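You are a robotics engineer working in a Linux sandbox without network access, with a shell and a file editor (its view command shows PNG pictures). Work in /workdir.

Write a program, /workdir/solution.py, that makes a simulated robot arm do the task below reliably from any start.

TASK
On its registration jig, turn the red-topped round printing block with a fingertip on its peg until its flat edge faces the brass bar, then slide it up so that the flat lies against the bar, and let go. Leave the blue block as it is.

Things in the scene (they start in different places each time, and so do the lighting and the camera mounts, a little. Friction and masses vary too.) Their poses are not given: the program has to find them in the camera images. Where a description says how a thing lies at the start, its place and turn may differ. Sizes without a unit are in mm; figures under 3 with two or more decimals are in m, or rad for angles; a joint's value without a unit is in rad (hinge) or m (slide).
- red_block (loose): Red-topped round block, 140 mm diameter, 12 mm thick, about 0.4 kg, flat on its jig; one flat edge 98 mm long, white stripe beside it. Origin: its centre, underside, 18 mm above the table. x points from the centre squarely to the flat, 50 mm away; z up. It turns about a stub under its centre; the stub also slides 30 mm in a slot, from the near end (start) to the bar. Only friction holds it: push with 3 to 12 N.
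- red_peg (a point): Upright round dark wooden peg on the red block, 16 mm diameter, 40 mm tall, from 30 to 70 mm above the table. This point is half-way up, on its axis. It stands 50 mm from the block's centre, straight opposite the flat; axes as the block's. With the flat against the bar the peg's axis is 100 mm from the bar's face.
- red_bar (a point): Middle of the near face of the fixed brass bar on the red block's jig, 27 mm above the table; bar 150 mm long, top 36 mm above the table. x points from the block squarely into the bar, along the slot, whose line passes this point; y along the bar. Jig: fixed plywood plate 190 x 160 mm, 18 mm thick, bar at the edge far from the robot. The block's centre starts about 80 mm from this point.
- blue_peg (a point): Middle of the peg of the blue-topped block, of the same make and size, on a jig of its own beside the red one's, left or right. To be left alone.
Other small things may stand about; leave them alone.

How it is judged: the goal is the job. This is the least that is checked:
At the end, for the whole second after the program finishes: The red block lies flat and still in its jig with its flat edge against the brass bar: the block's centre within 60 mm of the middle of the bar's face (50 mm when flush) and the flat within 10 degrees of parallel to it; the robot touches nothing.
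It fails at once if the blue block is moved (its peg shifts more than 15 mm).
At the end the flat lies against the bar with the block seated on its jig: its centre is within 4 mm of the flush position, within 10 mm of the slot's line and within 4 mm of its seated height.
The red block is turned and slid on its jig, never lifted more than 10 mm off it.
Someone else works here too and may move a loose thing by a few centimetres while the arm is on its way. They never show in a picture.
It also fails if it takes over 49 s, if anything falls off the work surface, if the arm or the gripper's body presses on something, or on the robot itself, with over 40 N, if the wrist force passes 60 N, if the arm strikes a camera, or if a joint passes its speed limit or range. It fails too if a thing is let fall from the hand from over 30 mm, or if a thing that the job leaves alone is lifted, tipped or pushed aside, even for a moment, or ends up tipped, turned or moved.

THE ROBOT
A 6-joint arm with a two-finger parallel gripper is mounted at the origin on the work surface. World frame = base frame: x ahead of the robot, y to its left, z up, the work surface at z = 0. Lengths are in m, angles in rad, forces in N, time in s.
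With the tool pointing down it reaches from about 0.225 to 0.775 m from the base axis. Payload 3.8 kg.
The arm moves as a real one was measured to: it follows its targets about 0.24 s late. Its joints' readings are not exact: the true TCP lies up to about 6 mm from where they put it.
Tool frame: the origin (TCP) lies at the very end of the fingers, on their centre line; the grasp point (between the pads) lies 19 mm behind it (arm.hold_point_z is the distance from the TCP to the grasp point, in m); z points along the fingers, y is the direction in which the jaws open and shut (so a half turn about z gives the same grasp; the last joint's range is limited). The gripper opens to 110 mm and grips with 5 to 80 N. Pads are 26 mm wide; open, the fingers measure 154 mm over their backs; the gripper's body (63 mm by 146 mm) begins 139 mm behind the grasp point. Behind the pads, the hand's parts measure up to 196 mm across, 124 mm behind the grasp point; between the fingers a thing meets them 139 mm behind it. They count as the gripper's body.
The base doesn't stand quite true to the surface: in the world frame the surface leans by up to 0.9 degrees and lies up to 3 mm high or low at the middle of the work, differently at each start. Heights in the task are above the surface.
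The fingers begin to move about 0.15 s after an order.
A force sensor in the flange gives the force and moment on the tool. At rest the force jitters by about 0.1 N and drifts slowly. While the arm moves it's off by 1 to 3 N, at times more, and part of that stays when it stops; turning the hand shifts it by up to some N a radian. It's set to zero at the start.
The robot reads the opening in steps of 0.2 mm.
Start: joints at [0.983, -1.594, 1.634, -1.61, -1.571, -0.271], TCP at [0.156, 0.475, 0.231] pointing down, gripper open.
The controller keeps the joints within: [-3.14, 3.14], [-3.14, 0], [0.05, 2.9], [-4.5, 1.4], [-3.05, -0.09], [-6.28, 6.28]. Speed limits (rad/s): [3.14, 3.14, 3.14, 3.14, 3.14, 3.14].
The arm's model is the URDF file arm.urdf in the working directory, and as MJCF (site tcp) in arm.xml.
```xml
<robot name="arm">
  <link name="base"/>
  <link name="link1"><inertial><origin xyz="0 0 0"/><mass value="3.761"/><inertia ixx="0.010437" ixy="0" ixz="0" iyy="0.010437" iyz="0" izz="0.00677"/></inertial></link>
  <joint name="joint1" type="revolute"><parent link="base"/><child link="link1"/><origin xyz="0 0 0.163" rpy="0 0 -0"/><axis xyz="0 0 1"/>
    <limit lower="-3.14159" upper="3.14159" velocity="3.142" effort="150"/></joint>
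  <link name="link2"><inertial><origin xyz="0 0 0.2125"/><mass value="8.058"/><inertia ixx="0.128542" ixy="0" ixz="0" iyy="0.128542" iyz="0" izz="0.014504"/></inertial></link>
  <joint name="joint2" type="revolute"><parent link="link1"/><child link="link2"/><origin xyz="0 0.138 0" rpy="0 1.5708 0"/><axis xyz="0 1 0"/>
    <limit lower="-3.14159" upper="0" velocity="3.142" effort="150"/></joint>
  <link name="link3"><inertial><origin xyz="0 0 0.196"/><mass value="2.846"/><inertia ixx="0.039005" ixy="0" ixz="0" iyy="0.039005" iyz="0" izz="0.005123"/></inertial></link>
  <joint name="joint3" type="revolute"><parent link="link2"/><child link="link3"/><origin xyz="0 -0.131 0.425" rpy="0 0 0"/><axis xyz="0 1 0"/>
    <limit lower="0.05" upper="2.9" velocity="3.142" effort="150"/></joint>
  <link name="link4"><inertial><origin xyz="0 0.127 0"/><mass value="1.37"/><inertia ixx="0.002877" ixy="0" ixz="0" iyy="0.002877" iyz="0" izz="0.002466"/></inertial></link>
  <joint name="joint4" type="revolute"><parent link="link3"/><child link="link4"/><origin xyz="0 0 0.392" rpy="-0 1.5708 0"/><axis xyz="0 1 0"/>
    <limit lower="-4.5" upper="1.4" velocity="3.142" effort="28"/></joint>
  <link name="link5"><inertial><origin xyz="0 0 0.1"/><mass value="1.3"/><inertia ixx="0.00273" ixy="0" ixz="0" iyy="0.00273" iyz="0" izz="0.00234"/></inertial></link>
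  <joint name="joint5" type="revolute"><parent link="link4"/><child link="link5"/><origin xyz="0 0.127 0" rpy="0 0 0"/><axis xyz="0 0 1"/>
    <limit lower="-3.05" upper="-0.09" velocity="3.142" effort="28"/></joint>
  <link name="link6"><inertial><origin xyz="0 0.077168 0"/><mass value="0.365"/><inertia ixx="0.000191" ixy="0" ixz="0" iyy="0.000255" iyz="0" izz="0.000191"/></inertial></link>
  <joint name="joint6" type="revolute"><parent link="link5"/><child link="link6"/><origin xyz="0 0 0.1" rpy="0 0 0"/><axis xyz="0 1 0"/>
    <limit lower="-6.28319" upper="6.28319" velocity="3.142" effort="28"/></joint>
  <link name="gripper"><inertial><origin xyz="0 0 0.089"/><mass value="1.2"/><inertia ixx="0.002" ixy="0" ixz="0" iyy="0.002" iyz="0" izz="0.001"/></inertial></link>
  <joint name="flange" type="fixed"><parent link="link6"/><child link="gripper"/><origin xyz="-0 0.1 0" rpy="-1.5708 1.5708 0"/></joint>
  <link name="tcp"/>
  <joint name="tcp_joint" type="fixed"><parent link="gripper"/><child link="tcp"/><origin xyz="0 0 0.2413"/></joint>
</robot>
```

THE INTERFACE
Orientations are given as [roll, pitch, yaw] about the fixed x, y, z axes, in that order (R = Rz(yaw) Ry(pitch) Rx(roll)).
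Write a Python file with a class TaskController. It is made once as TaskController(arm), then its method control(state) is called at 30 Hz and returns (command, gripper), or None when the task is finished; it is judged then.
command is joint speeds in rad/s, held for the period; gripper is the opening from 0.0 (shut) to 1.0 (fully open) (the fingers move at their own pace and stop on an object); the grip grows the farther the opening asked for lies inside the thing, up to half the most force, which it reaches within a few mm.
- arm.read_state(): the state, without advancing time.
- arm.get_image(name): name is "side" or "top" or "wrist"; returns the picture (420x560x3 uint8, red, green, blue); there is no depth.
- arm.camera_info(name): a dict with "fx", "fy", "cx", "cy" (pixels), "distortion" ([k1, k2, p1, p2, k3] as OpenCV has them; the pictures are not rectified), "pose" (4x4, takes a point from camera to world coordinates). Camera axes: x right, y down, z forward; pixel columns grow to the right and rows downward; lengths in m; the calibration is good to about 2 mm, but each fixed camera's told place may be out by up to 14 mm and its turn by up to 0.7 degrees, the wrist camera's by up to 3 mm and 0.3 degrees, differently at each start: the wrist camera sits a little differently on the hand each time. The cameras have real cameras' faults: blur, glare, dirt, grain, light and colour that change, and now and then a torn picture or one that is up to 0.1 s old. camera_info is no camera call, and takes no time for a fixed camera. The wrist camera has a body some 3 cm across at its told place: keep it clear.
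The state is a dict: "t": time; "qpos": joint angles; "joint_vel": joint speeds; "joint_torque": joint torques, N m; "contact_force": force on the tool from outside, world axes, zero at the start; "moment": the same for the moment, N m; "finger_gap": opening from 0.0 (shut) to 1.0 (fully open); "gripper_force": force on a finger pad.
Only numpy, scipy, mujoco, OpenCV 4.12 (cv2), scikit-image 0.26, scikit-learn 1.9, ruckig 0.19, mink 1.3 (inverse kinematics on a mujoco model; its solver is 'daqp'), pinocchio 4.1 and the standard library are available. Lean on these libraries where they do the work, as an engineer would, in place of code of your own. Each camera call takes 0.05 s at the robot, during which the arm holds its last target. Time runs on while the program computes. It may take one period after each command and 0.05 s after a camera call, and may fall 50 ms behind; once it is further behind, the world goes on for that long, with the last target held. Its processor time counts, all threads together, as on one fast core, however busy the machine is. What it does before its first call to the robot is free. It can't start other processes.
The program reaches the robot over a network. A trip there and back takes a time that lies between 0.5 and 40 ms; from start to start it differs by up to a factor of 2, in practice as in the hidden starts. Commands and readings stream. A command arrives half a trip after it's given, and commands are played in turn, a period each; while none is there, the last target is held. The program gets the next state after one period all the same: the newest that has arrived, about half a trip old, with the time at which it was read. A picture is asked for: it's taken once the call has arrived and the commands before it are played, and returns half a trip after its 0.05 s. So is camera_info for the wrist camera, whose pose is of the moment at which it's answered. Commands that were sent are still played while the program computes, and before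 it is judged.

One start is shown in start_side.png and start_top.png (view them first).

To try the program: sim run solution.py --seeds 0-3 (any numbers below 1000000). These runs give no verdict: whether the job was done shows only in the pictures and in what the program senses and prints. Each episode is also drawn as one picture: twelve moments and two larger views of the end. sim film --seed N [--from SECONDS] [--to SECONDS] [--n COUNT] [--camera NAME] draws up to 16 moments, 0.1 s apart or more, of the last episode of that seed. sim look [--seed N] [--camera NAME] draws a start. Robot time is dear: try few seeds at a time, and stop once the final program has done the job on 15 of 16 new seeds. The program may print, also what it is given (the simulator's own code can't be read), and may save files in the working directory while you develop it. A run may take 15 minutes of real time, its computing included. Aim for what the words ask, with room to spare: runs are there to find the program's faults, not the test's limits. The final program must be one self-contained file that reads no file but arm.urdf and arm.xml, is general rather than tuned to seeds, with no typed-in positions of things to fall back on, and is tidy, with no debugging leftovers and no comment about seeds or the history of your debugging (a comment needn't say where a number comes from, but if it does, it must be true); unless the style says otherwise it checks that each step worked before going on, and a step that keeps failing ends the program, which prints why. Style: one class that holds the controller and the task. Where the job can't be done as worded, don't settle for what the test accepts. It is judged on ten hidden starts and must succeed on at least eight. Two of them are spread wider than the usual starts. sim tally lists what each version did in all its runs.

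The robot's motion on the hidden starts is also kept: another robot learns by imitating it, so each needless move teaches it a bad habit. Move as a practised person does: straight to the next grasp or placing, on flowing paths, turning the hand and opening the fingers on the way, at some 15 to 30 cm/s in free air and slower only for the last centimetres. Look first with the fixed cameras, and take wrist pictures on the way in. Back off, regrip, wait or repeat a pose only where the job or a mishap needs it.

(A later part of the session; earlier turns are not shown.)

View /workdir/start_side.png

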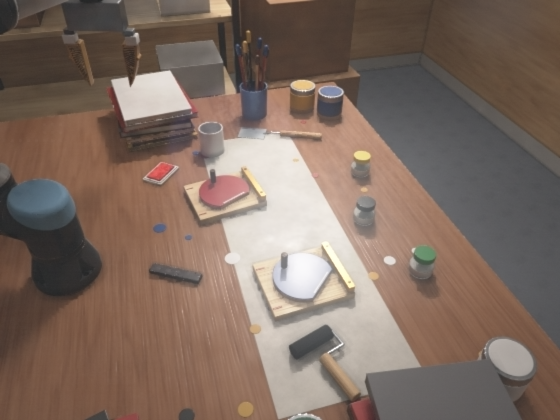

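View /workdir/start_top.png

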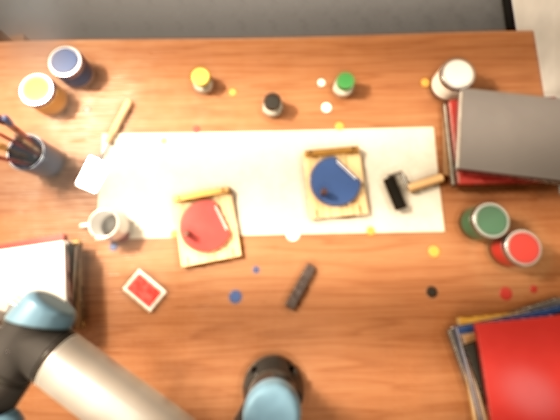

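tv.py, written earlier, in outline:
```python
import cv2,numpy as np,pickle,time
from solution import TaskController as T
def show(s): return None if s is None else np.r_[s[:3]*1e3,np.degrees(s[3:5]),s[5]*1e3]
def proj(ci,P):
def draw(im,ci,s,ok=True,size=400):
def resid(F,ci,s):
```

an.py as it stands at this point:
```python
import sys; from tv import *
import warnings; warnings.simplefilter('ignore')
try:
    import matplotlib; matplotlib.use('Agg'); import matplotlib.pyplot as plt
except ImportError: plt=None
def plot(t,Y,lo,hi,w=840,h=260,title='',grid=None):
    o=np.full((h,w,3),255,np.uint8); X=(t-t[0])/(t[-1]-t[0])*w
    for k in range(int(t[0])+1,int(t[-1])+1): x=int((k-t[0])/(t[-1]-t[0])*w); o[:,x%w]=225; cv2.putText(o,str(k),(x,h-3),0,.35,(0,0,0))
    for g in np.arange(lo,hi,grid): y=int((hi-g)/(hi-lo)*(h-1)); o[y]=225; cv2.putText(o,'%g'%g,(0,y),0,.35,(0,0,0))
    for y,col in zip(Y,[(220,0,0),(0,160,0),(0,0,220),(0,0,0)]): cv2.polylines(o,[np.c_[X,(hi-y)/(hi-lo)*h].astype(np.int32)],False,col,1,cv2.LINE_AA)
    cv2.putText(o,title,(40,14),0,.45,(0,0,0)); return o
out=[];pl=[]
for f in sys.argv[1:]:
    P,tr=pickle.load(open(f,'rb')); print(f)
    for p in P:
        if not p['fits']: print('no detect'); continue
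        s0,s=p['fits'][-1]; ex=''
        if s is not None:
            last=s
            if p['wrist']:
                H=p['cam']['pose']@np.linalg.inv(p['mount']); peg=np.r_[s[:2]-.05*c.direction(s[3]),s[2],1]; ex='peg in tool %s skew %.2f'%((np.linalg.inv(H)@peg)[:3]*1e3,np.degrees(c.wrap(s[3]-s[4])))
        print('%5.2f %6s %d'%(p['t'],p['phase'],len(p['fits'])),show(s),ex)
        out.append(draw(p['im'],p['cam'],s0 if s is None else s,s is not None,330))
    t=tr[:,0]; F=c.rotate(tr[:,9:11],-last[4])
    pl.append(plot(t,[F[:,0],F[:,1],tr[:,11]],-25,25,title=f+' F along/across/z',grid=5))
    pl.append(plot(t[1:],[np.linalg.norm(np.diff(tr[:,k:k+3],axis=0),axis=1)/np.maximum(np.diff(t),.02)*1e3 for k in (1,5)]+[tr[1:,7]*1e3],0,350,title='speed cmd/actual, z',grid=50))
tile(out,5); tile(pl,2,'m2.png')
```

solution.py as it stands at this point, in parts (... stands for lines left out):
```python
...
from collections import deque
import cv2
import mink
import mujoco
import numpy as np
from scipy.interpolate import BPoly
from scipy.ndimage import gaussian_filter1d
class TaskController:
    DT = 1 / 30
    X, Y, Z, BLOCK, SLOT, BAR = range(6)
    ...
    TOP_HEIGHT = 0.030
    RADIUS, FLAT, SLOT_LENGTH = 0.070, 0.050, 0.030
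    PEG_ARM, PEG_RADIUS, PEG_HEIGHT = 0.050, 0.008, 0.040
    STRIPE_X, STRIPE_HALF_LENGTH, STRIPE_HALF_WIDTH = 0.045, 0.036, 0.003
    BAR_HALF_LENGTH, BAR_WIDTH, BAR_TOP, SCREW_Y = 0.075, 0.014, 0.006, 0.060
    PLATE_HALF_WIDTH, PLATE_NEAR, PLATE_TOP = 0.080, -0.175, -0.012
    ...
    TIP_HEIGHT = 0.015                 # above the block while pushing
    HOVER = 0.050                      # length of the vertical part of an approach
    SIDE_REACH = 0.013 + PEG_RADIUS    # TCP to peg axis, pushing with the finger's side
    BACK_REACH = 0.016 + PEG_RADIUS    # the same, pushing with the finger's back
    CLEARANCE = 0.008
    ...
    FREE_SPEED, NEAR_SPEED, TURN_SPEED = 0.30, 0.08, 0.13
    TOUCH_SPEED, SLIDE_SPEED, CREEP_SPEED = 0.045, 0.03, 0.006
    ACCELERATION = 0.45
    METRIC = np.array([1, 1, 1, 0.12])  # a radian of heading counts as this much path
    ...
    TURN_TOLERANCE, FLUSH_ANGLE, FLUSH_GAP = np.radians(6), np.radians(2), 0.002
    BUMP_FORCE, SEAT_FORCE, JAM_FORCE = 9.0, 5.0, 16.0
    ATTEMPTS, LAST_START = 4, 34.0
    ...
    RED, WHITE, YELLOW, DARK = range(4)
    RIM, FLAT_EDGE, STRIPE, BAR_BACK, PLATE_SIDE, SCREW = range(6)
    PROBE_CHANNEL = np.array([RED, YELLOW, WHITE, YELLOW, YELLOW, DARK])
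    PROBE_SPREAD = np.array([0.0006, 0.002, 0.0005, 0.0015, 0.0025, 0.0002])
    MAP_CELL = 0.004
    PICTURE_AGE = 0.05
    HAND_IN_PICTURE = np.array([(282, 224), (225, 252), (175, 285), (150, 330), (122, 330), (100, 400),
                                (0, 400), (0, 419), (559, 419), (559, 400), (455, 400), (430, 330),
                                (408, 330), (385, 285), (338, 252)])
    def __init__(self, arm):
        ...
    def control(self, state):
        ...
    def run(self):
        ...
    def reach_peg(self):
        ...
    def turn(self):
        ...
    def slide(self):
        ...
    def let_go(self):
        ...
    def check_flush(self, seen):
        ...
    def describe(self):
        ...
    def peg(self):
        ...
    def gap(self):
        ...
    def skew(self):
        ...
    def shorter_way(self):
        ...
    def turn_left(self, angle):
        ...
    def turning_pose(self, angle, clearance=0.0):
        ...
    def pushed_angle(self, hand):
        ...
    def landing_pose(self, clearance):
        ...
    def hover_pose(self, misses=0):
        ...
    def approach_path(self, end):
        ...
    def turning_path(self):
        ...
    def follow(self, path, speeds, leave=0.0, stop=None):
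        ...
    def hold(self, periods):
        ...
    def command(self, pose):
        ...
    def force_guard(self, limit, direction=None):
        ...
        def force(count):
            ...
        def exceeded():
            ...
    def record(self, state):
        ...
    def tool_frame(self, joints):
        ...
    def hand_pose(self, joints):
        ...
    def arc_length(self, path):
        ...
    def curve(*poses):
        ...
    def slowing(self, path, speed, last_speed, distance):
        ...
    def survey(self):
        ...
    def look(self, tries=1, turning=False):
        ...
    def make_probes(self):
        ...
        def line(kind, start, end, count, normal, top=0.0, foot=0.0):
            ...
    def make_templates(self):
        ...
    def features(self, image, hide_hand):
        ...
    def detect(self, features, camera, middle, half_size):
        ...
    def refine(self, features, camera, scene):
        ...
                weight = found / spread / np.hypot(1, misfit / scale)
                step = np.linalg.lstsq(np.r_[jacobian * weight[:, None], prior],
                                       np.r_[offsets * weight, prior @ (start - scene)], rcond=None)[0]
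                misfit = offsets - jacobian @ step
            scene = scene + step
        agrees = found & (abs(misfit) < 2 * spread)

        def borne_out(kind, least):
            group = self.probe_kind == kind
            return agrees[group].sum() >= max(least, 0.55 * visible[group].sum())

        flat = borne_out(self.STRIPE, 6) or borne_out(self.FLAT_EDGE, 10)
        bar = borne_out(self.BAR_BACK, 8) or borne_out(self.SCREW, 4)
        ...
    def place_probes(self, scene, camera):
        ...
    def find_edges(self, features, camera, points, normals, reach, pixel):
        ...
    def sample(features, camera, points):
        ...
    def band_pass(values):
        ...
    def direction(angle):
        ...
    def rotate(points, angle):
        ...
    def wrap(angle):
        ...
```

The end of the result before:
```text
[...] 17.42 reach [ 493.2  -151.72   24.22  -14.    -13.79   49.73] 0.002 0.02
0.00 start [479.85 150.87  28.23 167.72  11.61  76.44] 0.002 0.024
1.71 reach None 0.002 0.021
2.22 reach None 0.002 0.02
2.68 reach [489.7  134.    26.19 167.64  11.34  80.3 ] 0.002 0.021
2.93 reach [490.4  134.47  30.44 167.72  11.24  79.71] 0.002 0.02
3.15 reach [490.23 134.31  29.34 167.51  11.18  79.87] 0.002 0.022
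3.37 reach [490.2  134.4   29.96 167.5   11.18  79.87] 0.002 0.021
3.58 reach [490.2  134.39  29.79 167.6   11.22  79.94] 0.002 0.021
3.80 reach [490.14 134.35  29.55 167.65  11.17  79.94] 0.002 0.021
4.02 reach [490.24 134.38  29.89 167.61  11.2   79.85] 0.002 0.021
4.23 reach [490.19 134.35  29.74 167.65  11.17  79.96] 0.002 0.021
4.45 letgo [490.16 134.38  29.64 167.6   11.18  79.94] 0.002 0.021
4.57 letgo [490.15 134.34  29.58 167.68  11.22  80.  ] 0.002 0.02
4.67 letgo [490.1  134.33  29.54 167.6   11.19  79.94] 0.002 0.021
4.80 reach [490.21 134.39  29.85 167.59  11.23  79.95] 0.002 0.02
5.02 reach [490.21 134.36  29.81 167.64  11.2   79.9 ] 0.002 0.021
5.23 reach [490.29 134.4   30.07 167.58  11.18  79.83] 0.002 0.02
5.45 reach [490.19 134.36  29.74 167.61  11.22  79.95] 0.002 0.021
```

```bash
cd /workdir; sed -i 's/^tile(out,5)/tile(out[:48],8)/; s/s is not None,330/s is not None,240/' an.py; sim run dev.py --seeds 1-4 | tee log; python3 an.py $(grep -o 'data/run.*pkl' log)
```

View /workdir/m.png

View /workdir/m2.png

```text
seed 1: ran (12.24 s)
  peaks (forces smoothed over 0.04 s; joint_speed as a share of its limit): {'wrist_N': 8.43, 'joint_speed': 0.33}
  printed:
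    Done: the flat -0.4 mm from the bar and -0.3 degrees askew.
    data/run_74845.pkl
seed 2: ran (10.89 s)
  peaks (forces smoothed over 0.04 s; joint_speed as a share of its limit): {'wrist_N': 9.76, 'joint_speed': 0.28}
  printed:
    Done: the flat -0.4 mm from the bar and -0.5 degrees askew.
    data/run_51856.pkl
seed 3: ran (12.93 s)
  peaks (forces smoothed over 0.04 s; joint_speed as a share of its limit): {'wrist_N': 13.16, 'joint_speed': 0.3}
  printed:
    Done: the flat -1.1 mm from the bar and -0.1 degrees askew.
    data/run_65953.pkl
seed 4: ran (12.59 s)
  peaks (forces smoothed over 0.04 s; joint_speed as a share of its limit): {'wrist_N': 8.66, 'joint_speed': 0.32}
  printed:
    Done: the flat -0.5 mm from the bar and 0.1 degrees askew.
    data/run_18566.pkl
seed 1 drawn, picture: /workdir/pics/film_8_1.png
seed 2 drawn, picture: /workdir/pics/film_8_2.png
seed 3 drawn, picture: /workdir/pics/film_8_3.png
seed 4 drawn, picture: /workdir/pics/film_8_4.png
4 run
data/run_74845.pkl
 0.00  start 1 [479.85 150.87  28.23 167.72  11.61  76.44] 
 0.00  start 1 [488.62 122.77  27.75 167.69  11.26  74.84] 
 2.27  reach 1 None 
 2.77  reach 1 [489.73 134.32  29.65 167.33  11.28  80.17] peg in tool [ 34.66 -13.37  84.99] skew 156.05
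 4.63   turn 1 [487.89 135.52  26.93 130.98  10.96  81.37] peg in tool [22.12  1.12 17.9 ] skew 120.02
 5.70   turn 1 [490.7  136.15  27.4   70.63  11.14  82.04] peg in tool [22.64  0.8  16.91] skew 59.49
 6.50   turn 1 [492.17 136.33  27.61  29.05  10.75  81.52] peg in tool [22.37  1.35 15.4 ] skew 18.31
 7.83  slide 1 [493.9  135.69  26.09  12.52  10.74  79.97] peg in tool [ 4.95 35.39 16.45] skew 1.78
 8.77  slide 1 [507.28 138.57  25.63  11.9   11.02  66.94] peg in tool [-0.89 26.28 16.84] skew 0.88
10.93  letgo 1 [525.   141.84  25.34  10.9   11.22  49.58] peg in tool [-0.74 33.14 62.03] skew -0.31
data/run_51856.pkl
 0.00  start 1 [ 472.6  -142.45   29.69   18.2   -12.73   75.42] 
 0.00  start 1 None 
 3.17  reach 1 None 
 3.67  reach 1 [ 464.86 -146.03   25.26   16.15  -13.83   78.21] peg in tool [20.62 -7.28 88.44] skew 29.99
 3.88  reach 1 [ 464.63 -146.04   25.74   16.14  -13.87   78.24] peg in tool [27.65 -7.71 73.86] skew 30.01
 5.28   turn 1 [ 463.73 -145.16   26.3     3.81  -14.25   78.96] peg in tool [22.85 -1.34 14.62] skew 18.06
 6.58  slide 1 [ 462.55 -145.07   26.44  -11.9   -14.35   80.4 ] peg in tool [ 5.75 32.63 14.36] skew 2.45
 7.52  slide 1 [ 475.26 -147.75   25.45  -12.51  -14.2    68.12] peg in tool [-0.19 22.58 15.29] skew 1.70
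 9.58  letgo 1 [ 492.54 -152.77   25.69  -14.16  -13.65   49.58] peg in tool [-0.07 29.15 60.16] skew -0.51
data/run_65953.pkl
 0.00  start 1 [ 498.64  190.79   30.63 -170.89  -17.59   79.36] 
 0.00  start 1 [ 503.43  187.09   27.77 -171.83  -18.41   77.63] 
 2.55  reach 1 [ 503.22  198.19   23.78 -174.77  -18.09   76.19] peg in tool [-22.11  39.88 132.56] skew -156.68
 3.12  reach 1 [ 502.6   198.17   22.98 -172.22  -18.97   79.07] peg in tool [29.06  4.94 85.04] skew -153.25
 5.02   turn 1 [ 498.87  200.08   25.49 -140.37  -19.16   79.08] peg in tool [20.8  -0.58 12.95] skew -121.21
 6.15   turn 1 [497.1  198.81  24.73 -80.06 -18.57  81.72] peg in tool [20.37  0.56 13.92] skew -61.48
 6.88   turn 1 [497.03 198.44  26.35 -38.18 -18.37  81.04] peg in tool [20.3   0.72 12.75] skew -19.81
 8.22  slide 1 [497.41 197.79  26.44 -20.88 -18.86  80.52] peg in tool [  3.35 -34.33  13.35] skew -2.01
 9.18  slide 1 [509.26 194.3   25.88 -20.27 -19.14  68.89] peg in tool [ -3.1  -22.95  13.84] skew -1.14
11.63  letgo 1 [527.74 188.4   26.72 -19.16 -19.05  48.85] peg in tool [ -3.03 -28.11  60.05] skew -0.10
data/run_18566.pkl
 0.00  start 1 [ 494.21  266.54   28.13 -158.66    5.9    75.83] 
 0.00  start 1 [ 493.15  261.43   28.84 -159.04    6.41   74.52] 
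 2.40  reach 1 [ 504.49  265.04   23.8  -159.18    6.29   77.67] peg in tool [-29.01  38.98 131.65] skew -165.47
 2.93  reach 1 [ 504.63  264.35   26.06 -158.97    5.68   78.11] peg in tool [22.29  8.41 84.77] skew -164.65
 4.79   turn 1 [ 502.08  265.18   28.05 -128.19    4.6    77.46] peg in tool [19.92  0.05 12.19] skew -132.79
 5.92   turn 1 [499.86 264.6   26.15 -67.18   5.82  81.76] peg in tool [20.15  2.09 14.46] skew -73.00
 6.86   turn 1 [500.39 263.34  22.39 -13.55   6.06  82.01] peg in tool [20.4   0.4  18.72] skew -19.61
 8.16  slide 1 [499.46 263.66  26.04   3.55   5.78  80.8 ] peg in tool [  2.89 -32.83  15.08] skew -2.23
 9.12  slide 1 [514.29 265.17  25.68   4.51   5.7   65.87] peg in tool [ -3.04 -24.18  15.36] skew -1.19
11.28  letgo 1 [530.86 267.11  25.61   5.65   5.55  49.53] peg in tool [ -2.85 -30.51  60.58] skew 0.10
```

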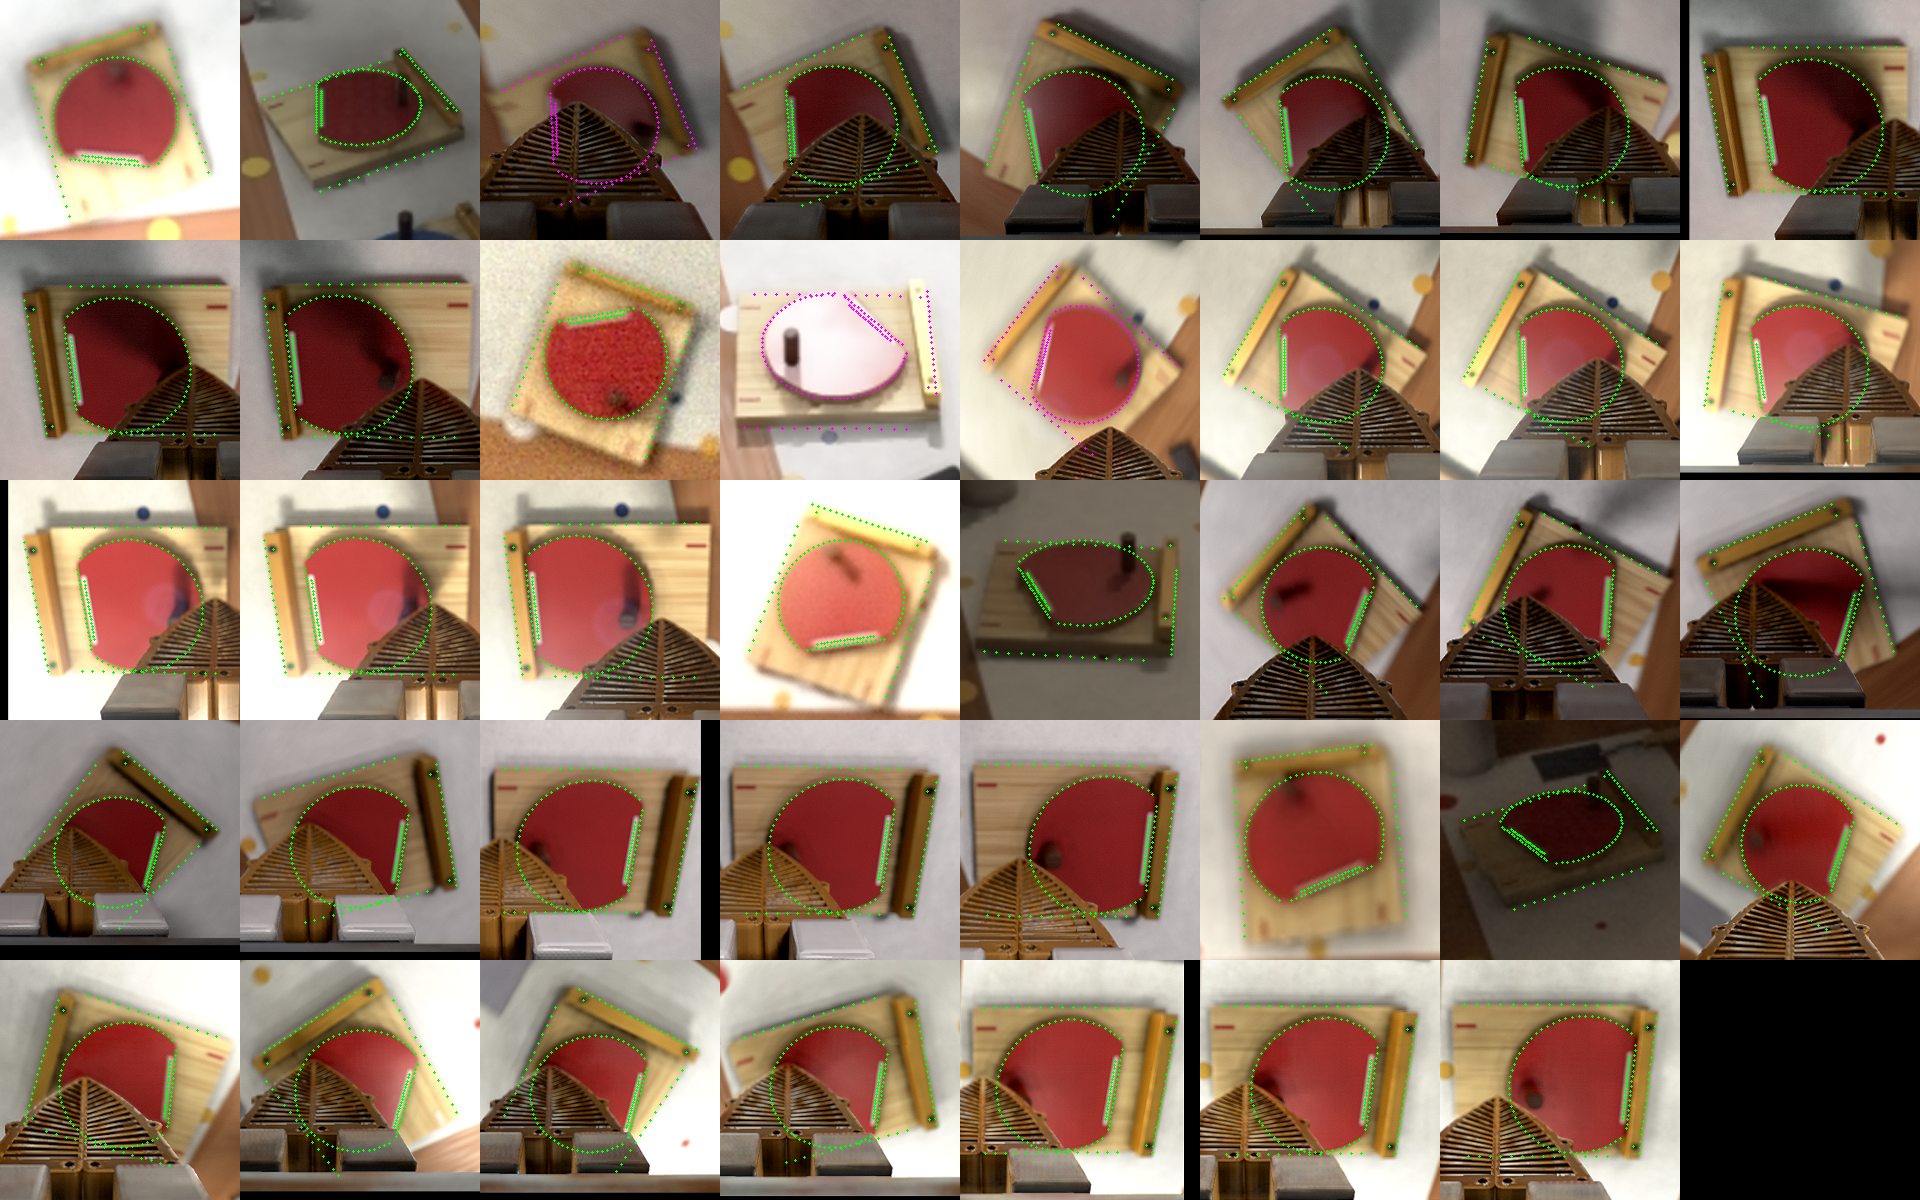

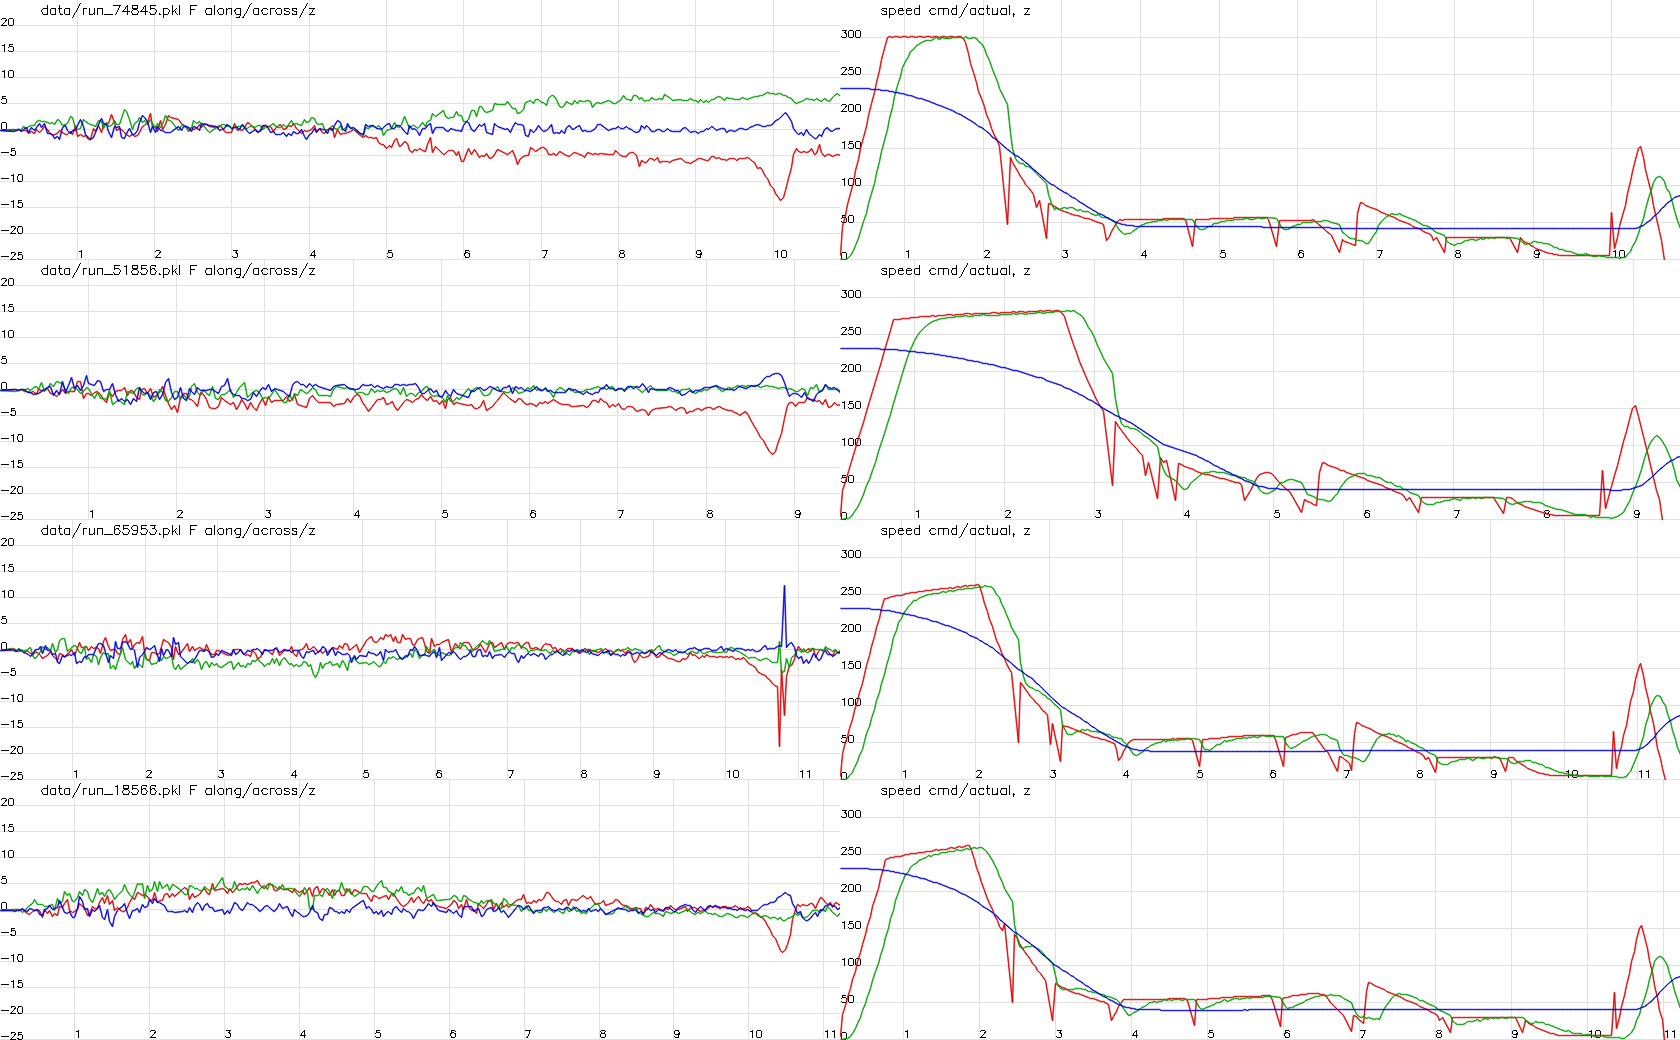

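```bash
cd /workdir; sim film --seed 3 --from 10.2 --to 11.3 --n 12 --camera wrist
cat > snap.py <<'E'
import pickle
class TaskController:
    def __init__(s,arm): s.a=arm
    def control(s,st):
        L=[(s.a.get_image(n),s.a.camera_info(n)) for n in ('top','side')]
        n='data/snap_%06d.pkl'%(int(L[0][0].sum())%1000000); print(n); pickle.dump(L,open(n,'wb'))
E
time sim run snap.py --seeds 10-49 > snaplog; cat > ts.py <<'E'
from tv import *; import re
out=[]
for k,f in enumerate(re.findall(r'data/snap\S+',open('snaplog').read())):
    r=[]
    for im,ci in pickle.load(open(f,'rb')):
        keep=[]; o=T.refine; c.refine=lambda F,cam,s:(keep.append(s),o(c,F,cam,s))[1]
        s=c.detect(c.features(im,False),ci,(0.5,0,0.03),(0.33,0.55)); r.append(show(s))
        out.append(draw(im,ci,(keep[-1] if keep else np.r_[.5,0,.03,0,0,.08]) if s is None else s,s is not None,180))
    print(k+10,*r)
tile(out,10)
E
python3 ts.py; ls -t pics | head -50 | tail -12
```

View /workdir/m.png

```text
picture: /workdir/pics/part_0_3.png
10 [606.5   49.59  28.9  -90.74 -15.71  83.81] [609.93  71.85  29.41 -90.46 -14.87  82.09]
11 None [620.73 123.58  30.48 -26.16  17.57  80.98]
12 [ 529.75 -154.36   29.72  147.27  -15.54   79.82] [ 523.82 -156.62   30.19  148.36  -13.36   78.54]
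13 [620.55 -28.8   29.59 144.88 -11.41  82.32] [599.44 -41.36  30.   145.46 -11.45  82.19]
14 [ 489.08  243.27   29.8  -108.69    1.07   79.21] [ 483.16  218.31   27.41 -107.43    1.3    77.91]
15 [ 621.28  167.01   30.29 -100.3   -20.47   83.4 ] [ 617.27  159.1    28.04 -101.42  -20.77   78.07]
16 [ 496.62  -50.04   30.1  -137.9    -5.34   78.54] [ 513.43  -44.34   28.72 -137.62   -4.54   77.37]
17 [560.32 -49.96  29.11 132.36  -7.8   84.75] [568.89 -61.67  30.44 133.56  -6.58  82.08]
18 None [ 469.67 -256.28   30.66   -6.49  -18.59   80.34]
19 [ 444.07  -77.53   28.9  -137.41  -19.39   77.27] [ 438.42  -91.31   29.39 -137.27  -18.84   77.02]
20 [ 607.9   -75.84   30.71 -145.21    9.89   87.21] [ 607.34  -70.81   27.33 -145.2    11.23   80.24]
21 [ 460.01 -242.26   30.5   -70.54   -4.46   76.82] [ 437.64 -256.1    27.58  -71.24   -5.19   78.47]
22 [ 457.51 -236.91   29.24   26.29   -0.54   76.64] [ 461.62 -227.36   31.74   25.63   -0.54   78.52]
23 [ 593.74 -100.16   30.92    7.9    19.91   83.52] [581.4  -91.57  28.93  11.85  19.4   77.9 ]
24 [ 487.18 -179.4    28.3    23.19    0.69   74.37] [ 493.84 -207.81   30.81   22.95    0.69   79.46]
25 [ 505.32   33.32   28.83 -137.02   -5.35   77.02] [ 525.18   49.99   29.64 -139.23   -6.48   78.79]
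26 [585.94 -79.17  28.02 -93.73  13.3   81.86] [600.21 -83.69  27.85 -92.74  14.37  78.89]
27 [ 509.4  -231.68   30.04   -7.73   -8.27   78.54] [ 491.55 -228.42   29.09   -7.82   -8.18   76.75]
28 [457.16 246.71  30.14 -32.4  -20.52  77.11] [459.73 230.32  27.51 -32.63 -20.33  73.4 ]
29 [493.16 148.84  28.24  23.7  -10.3   79.71] [495.01 150.66  29.39  21.79 -11.01  78.52]
30 [440.6  252.16  28.21  16.36   4.55  78.08] [456.03 260.9   28.9   16.13   4.22  75.38]
31 [560.02 284.14  29.62 -88.86  -8.74  79.14] [527.99 276.51  28.39 -88.93  -7.38  80.28]
32 [554.34  -2.78  30.24 -75.82  -7.92  76.99] [556.25  -5.51  31.1  -74.31  -7.76  79.81]
33 [ 536.14 -247.61   29.39  152.79  -11.11   79.23] [ 530.78 -256.53   30.66  152.91  -10.92   78.31]
34 [496.06 277.72  29.28 -18.94   6.38  74.9 ] [510.74 288.36  28.72 -19.43   5.38  74.06]
35 [473.58 -93.48  29.87 -69.66 -12.66  81.8 ] [ 461.44 -103.32   27.    -68.82  -12.83   78.66]
36 [ 565.02 -112.37   30.74  -50.     17.62   75.37] [563.12 -98.37  30.41 -50.91  18.82  77.01]
37 [ 641.8   -27.09   29.01 -174.93   21.88   80.48] [ 630.11  -26.91   27.68 -174.26   21.39   79.88]
38 [ 567.96 -193.04   30.5   -55.36    9.63   79.2 ] [ 560.13 -189.42   31.64  -55.82   10.75   80.4 ]
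39 [ 472.69 -216.33   30.44  -59.91  -10.6    68.54] [ 481.76 -219.61   28.49  -58.71   -9.8    78.33]
40 [ 442.93 -136.74   28.15   15.      6.89   75.9 ] [ 474.41 -111.09   32.12   14.56    5.51   79.38]
41 [621.96 -77.99  30.96 -28.4  -19.45  66.69] [632.67 -80.21  29.54 -28.78 -18.98  81.5 ]
42 [516.4  192.53  30.87 -47.36   8.61  77.08] [519.3  228.    32.23 -46.48   8.94  78.48]
43 [504.85  66.15  29.27  14.22  -5.44  78.31] [521.03  50.85  28.21  13.08  -6.1   76.83]
44 [440.06 181.59  29.35 -36.99   4.24  80.79] [429.73 166.43  28.06 -37.31   3.44  79.17]
45 [ 548.89 -168.54   30.79  -37.52   23.04   77.61] [ 530.7  -139.97   30.22  -36.78   23.2    76.83]
46 [568.04  62.9   28.18 -11.99   6.35  77.35] [574.35  89.28  29.71 -11.12   5.9   77.44]
47 [549.36  92.3   30.3  -97.3  -18.2   80.4 ] [540.63  80.49  27.61 -98.12 -18.37  78.97]
48 [507.25 180.36  29.55 -92.17  10.27  82.59] [491.19 203.08  29.28 -91.22   9.2   82.86]
49 [ 594.23 -189.01   29.58 -136.82    7.11   80.87] None
film_2_2.png
film_2_1.png
look_10.png
look_9.png
look_8.png
look_7.png
look_6.png
look_5.png
look_4.png
look_3.png
look_2.png
look_1.png

real	0m29.735s
user	0m0.022s
sys	0m0.004s
```

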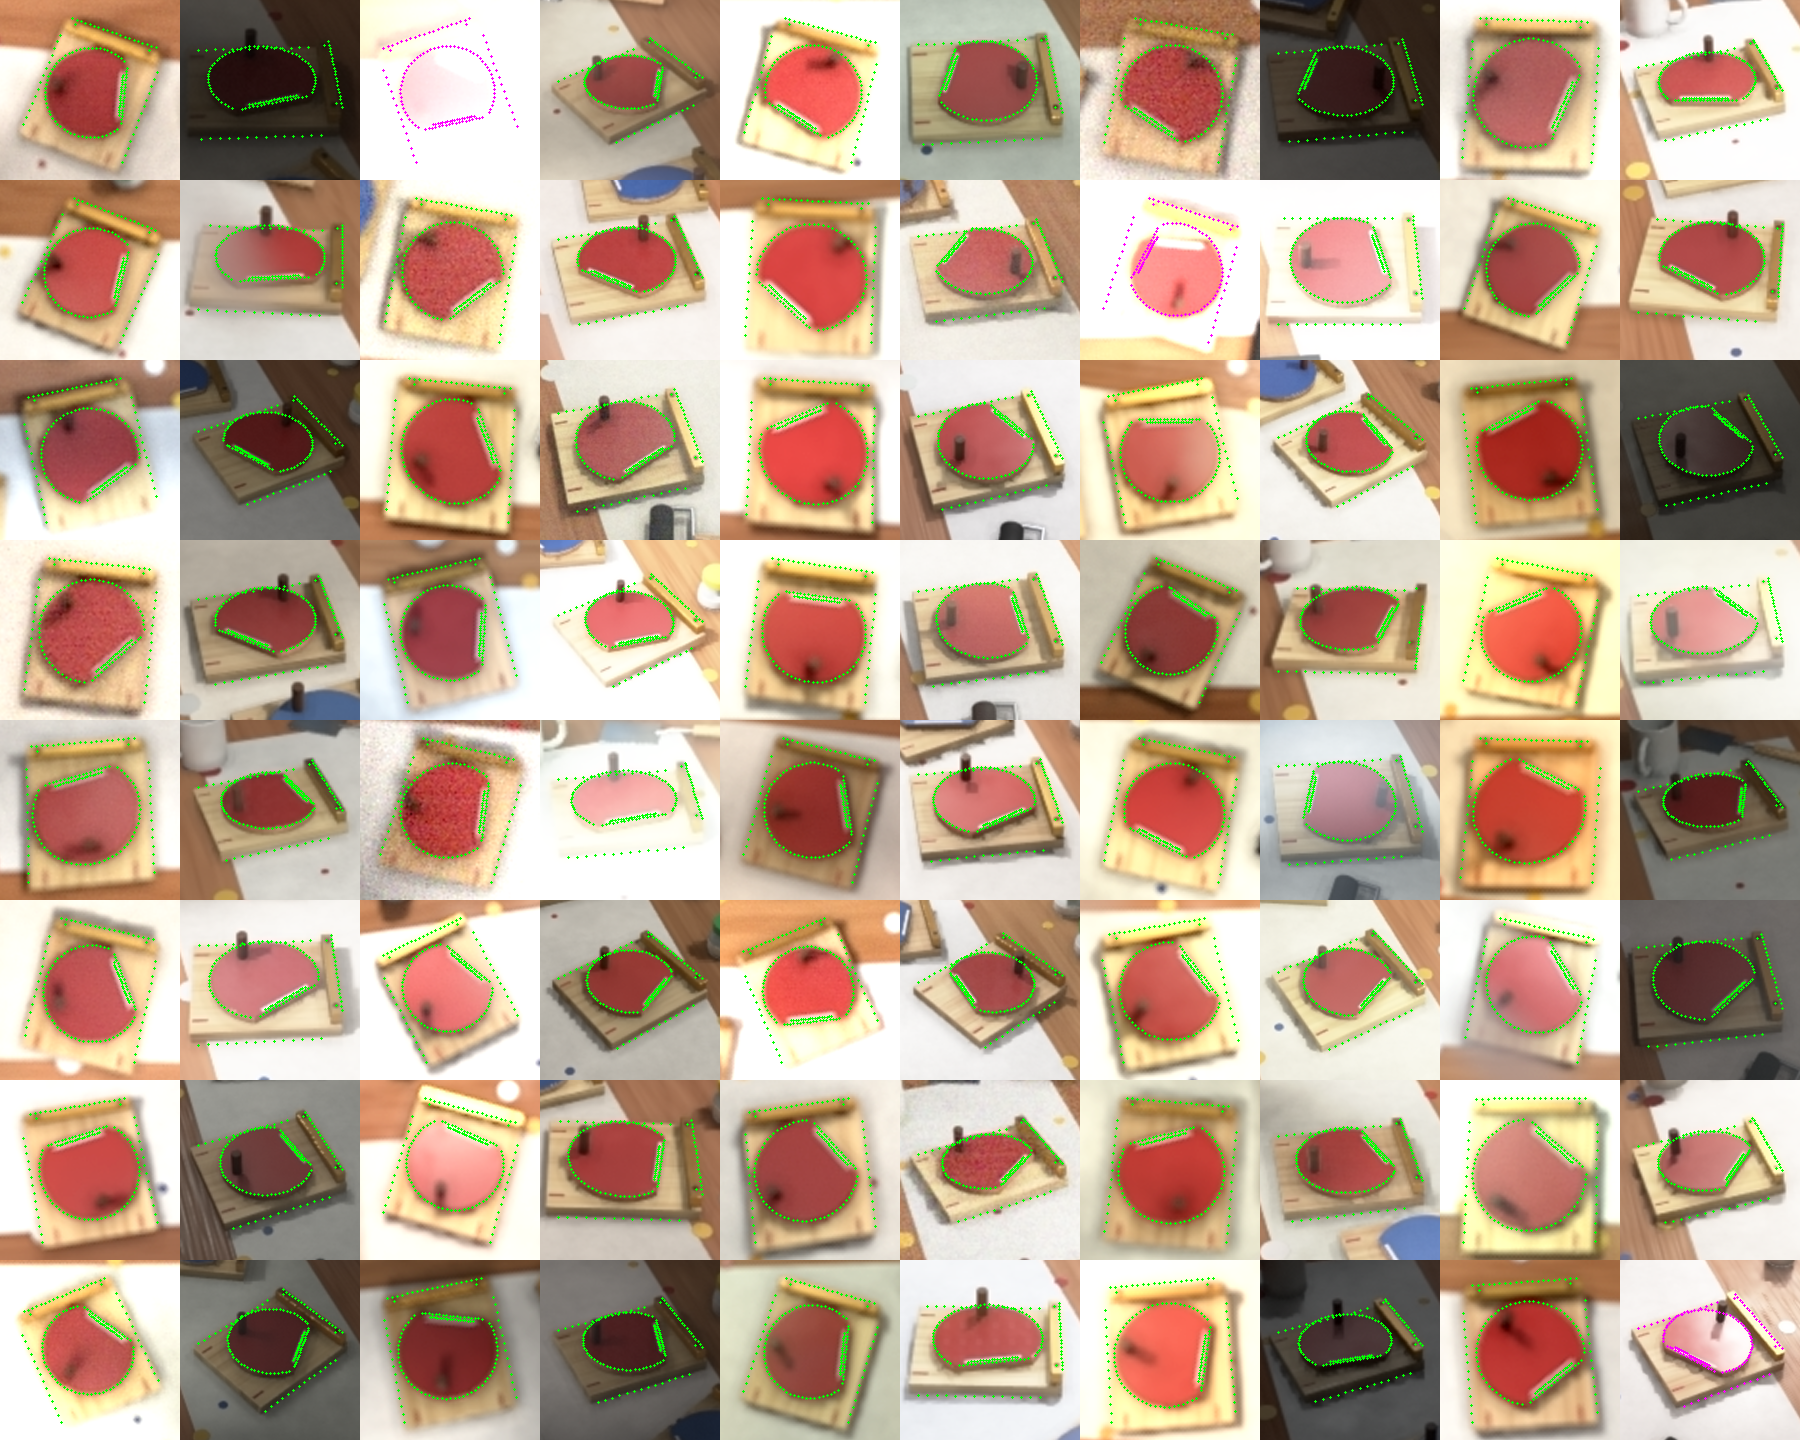

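View /workdir/pics/part_0_3.png

```bash
cd /workdir; cat > why.py <<'E'
import sys; from tv import *
import inspect, textwrap, solution
src=textwrap.dedent(inspect.getsource(T.refine)).replace("    def borne_out","    print(show(scene),[(int(agrees[self.probe_kind==k].sum()),int(found[self.probe_kind==k].sum()),int(visible[self.probe_kind==k].sum())) for k in range(6)]); print(np.where(found,misfit*1e3,np.nan).round(1))\n    def borne_out")
exec(src); T.refine=refine
P,tr=pickle.load(open(sys.argv[1],'rb'))
for k in sys.argv[2:]:
    p=P[int(k)]; c.refine(c.features(p['im'],p['wrist']),p['cam'],p['fits'][-1][0])
E
python3 why.py data/run_51856.pkl 2; python3 -c "
from tv import *
P,tr=pickle.load(open('data/run_65953.pkl','rb'))
for r in tr[(tr[:,0]>10.1)&(tr[:,0]<11)]: print(r[0].round(2), c.rotate(r[1:3]-(.497,.198),.33)*1e3, c.rotate(r[5:7]-(.497,.198),.33)*1e3,(r[7]*1e3).round(1), c.rotate(r[9:11],.33),r[11].round(1))
"
```

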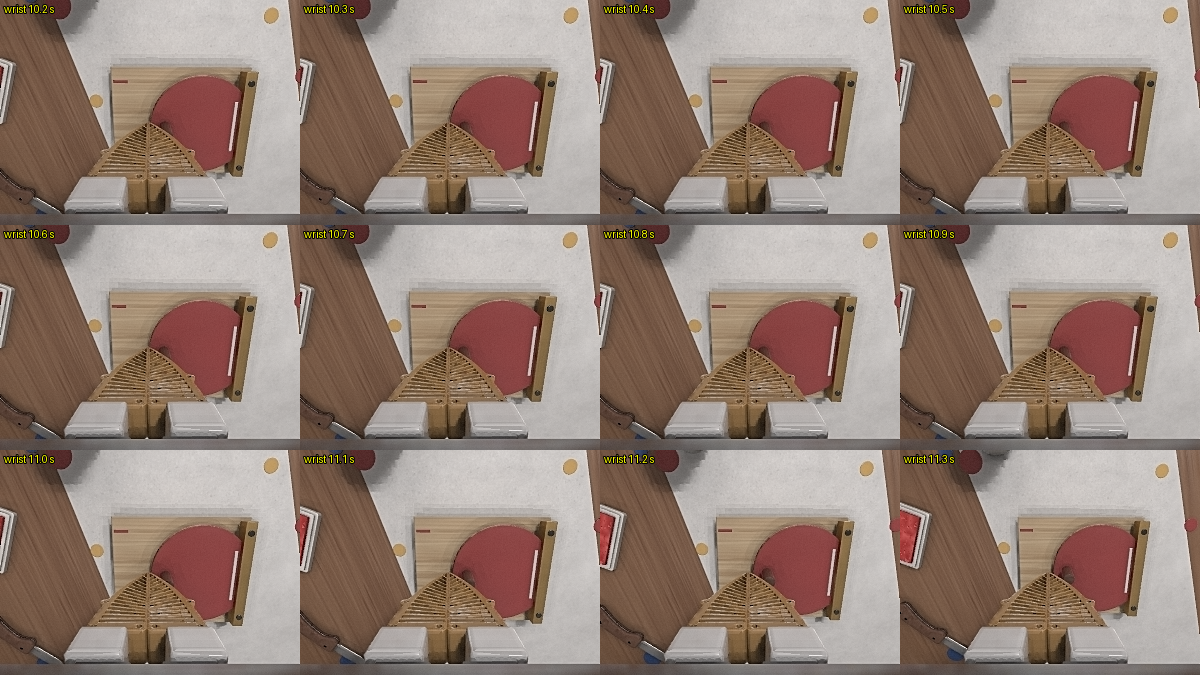

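```text
[ 465.74 -147.24   17.65   15.76  -12.33   77.24] [(26, 53, 53), (18, 18, 18), (18, 18, 18), (20, 20, 20), (13, 13, 25), (1, 2, 4)]
[ 2.1 -2.4 -1.9 -2.  -2.2 -2.9 -1.5 -1.6 -2.  -2.2 -2.2 -1.9 -1.6 -1.1 -0.2 -0.5  0.2  0.3  0.8  1.6  1.4  1.6  1.7  1.8  1.7  1.7  1.7  1.5  1.3  0.9  0.1
 -0.2  0.   0.9  0.6 -0.1  0.7 -2.6 -4.1 -3.6 -1.3 -1.5 -0.2 -0.4 -0.1 -0.9 -1.1 -1.9 -3.  -2.4 -2.8 -2.5 -3.4 -1.6 -2.4 -2.4 -2.  -1.8 -1.7 -1.7 -1.7 -1.6
 -1.6 -1.6 -1.6 -1.6 -1.5 -1.6 -1.5 -1.6 -1.4 -0.2  0.2  0.4  0.5  0.5  0.5  0.5  0.4  0.4  0.4  0.4  0.4  0.4  0.4  0.3  0.3  0.3  0.3 -1.6 -1.3 -1.1 -1.
 -0.7 -0.6 -0.1 -0.1  0.  -0.2  0.2  0.3  0.3  0.5  0.5  0.6  0.3  0.   1.7  2.5  4.1  4.4  3.5  2.4  3.8  2.6  3.9  nan  4.8  5.   nan  nan  nan  nan  0.1
  3.4  nan  nan  nan  nan  nan  nan  nan  nan  nan  nan  1.8 -4.8 -2.8 -0.3  nan  nan]
10.11 [-39.26  -2.15] [-41.09  -2.1 ] 39.7 [-1.46  0.21] -0.3
10.14 [-39.06  -2.15] [-40.88  -2.1 ] 39.7 [-1.75 -0.13] 0.3
10.18 [-38.86  -2.15] [-40.63  -2.13] 39.7 [-1.7 -0.3] 0.3
10.21 [-38.66  -2.16] [-40.46  -2.1 ] 39.7 [-1.88 -0.4 ] 0.2
10.24 [-38.46  -2.16] [-40.3   -2.15] 39.7 [-1.5  -0.89] 0.1
10.28 [-38.26  -2.16] [-40.09  -2.17] 39.7 [-1.77 -1.08] -0.0
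10.31 [-38.06  -2.17] [-39.88  -2.18] 39.7 [-2.55 -1.55] 0.2
10.34 [-37.86  -2.17] [-39.73  -2.2 ] 39.7 [-2.85 -1.44] -0.1
10.38 [-37.66  -2.18] [-39.56  -2.24] 39.6 [-3.06 -1.35] 0.0
10.41 [-37.46  -2.18] [-39.39  -2.21] 39.6 [-3.32 -1.43] -0.3
10.44 [-37.26  -2.18] [-39.23  -2.26] 39.6 [-4.18 -1.79] -0.3
10.48 [-37.06  -2.19] [-39.1   -2.25] 39.6 [-4.46 -1.93] -0.1
10.51 [-36.86  -2.19] [-38.9   -2.29] 39.6 [-4.67 -1.78] 0.4
10.54 [-36.66  -2.19] [-38.77  -2.29] 39.5 [-4.94 -1.56] 0.8
10.58 [-36.46  -2.2 ] [-38.61  -2.32] 39.5 [-5.56 -1.71] 0.1
10.61 [-36.26  -2.2 ] [-38.47  -2.33] 39.5 [-5.64 -1.98] 0.3
10.64 [-36.06  -2.21] [-38.34  -2.35] 39.4 [-6.5  -2.32] 0.3
10.68 [-38.2   -2.36] [-38.2   -2.36] 39.4 [-6.75 -2.33] 0.3
10.71 [-38.7   -2.36] [-38.07  -2.4 ] 39.4 [-6.94 -2.43] 0.7
10.74 [-39.7   -2.34] [-38.    -2.32] 39.4 [-18.64   1.72] 0.9
10.78 [-41.19  -2.31] [-38.1   -2.25] 39.4 [-3.8  -4.41] 0.7
10.81 [-43.01  -2.28] [-38.19  -2.21] 39.4 [-12.53  -4.01] 12.3
10.84 [-44.37  -2.25] [-38.33  -2.23] 39.4 [-5.08 -1.54] 0.5
10.88 [-45.12  -2.24] [-38.61  -2.28] 39.4 [-3.06 -3.33] 1.2
10.91 [-45.55  -2.23] [-38.96  -2.35] 39.5 [-3.03 -1.52] 1.4
10.94 [-45.82  -2.22] [-39.6   -2.37] 39.7 [-1.76 -1.05] 0.4
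10.98 [-45.99  -2.22] [-40.35  -2.35] 40.2 [-0.14 -0.27] -1.0
```

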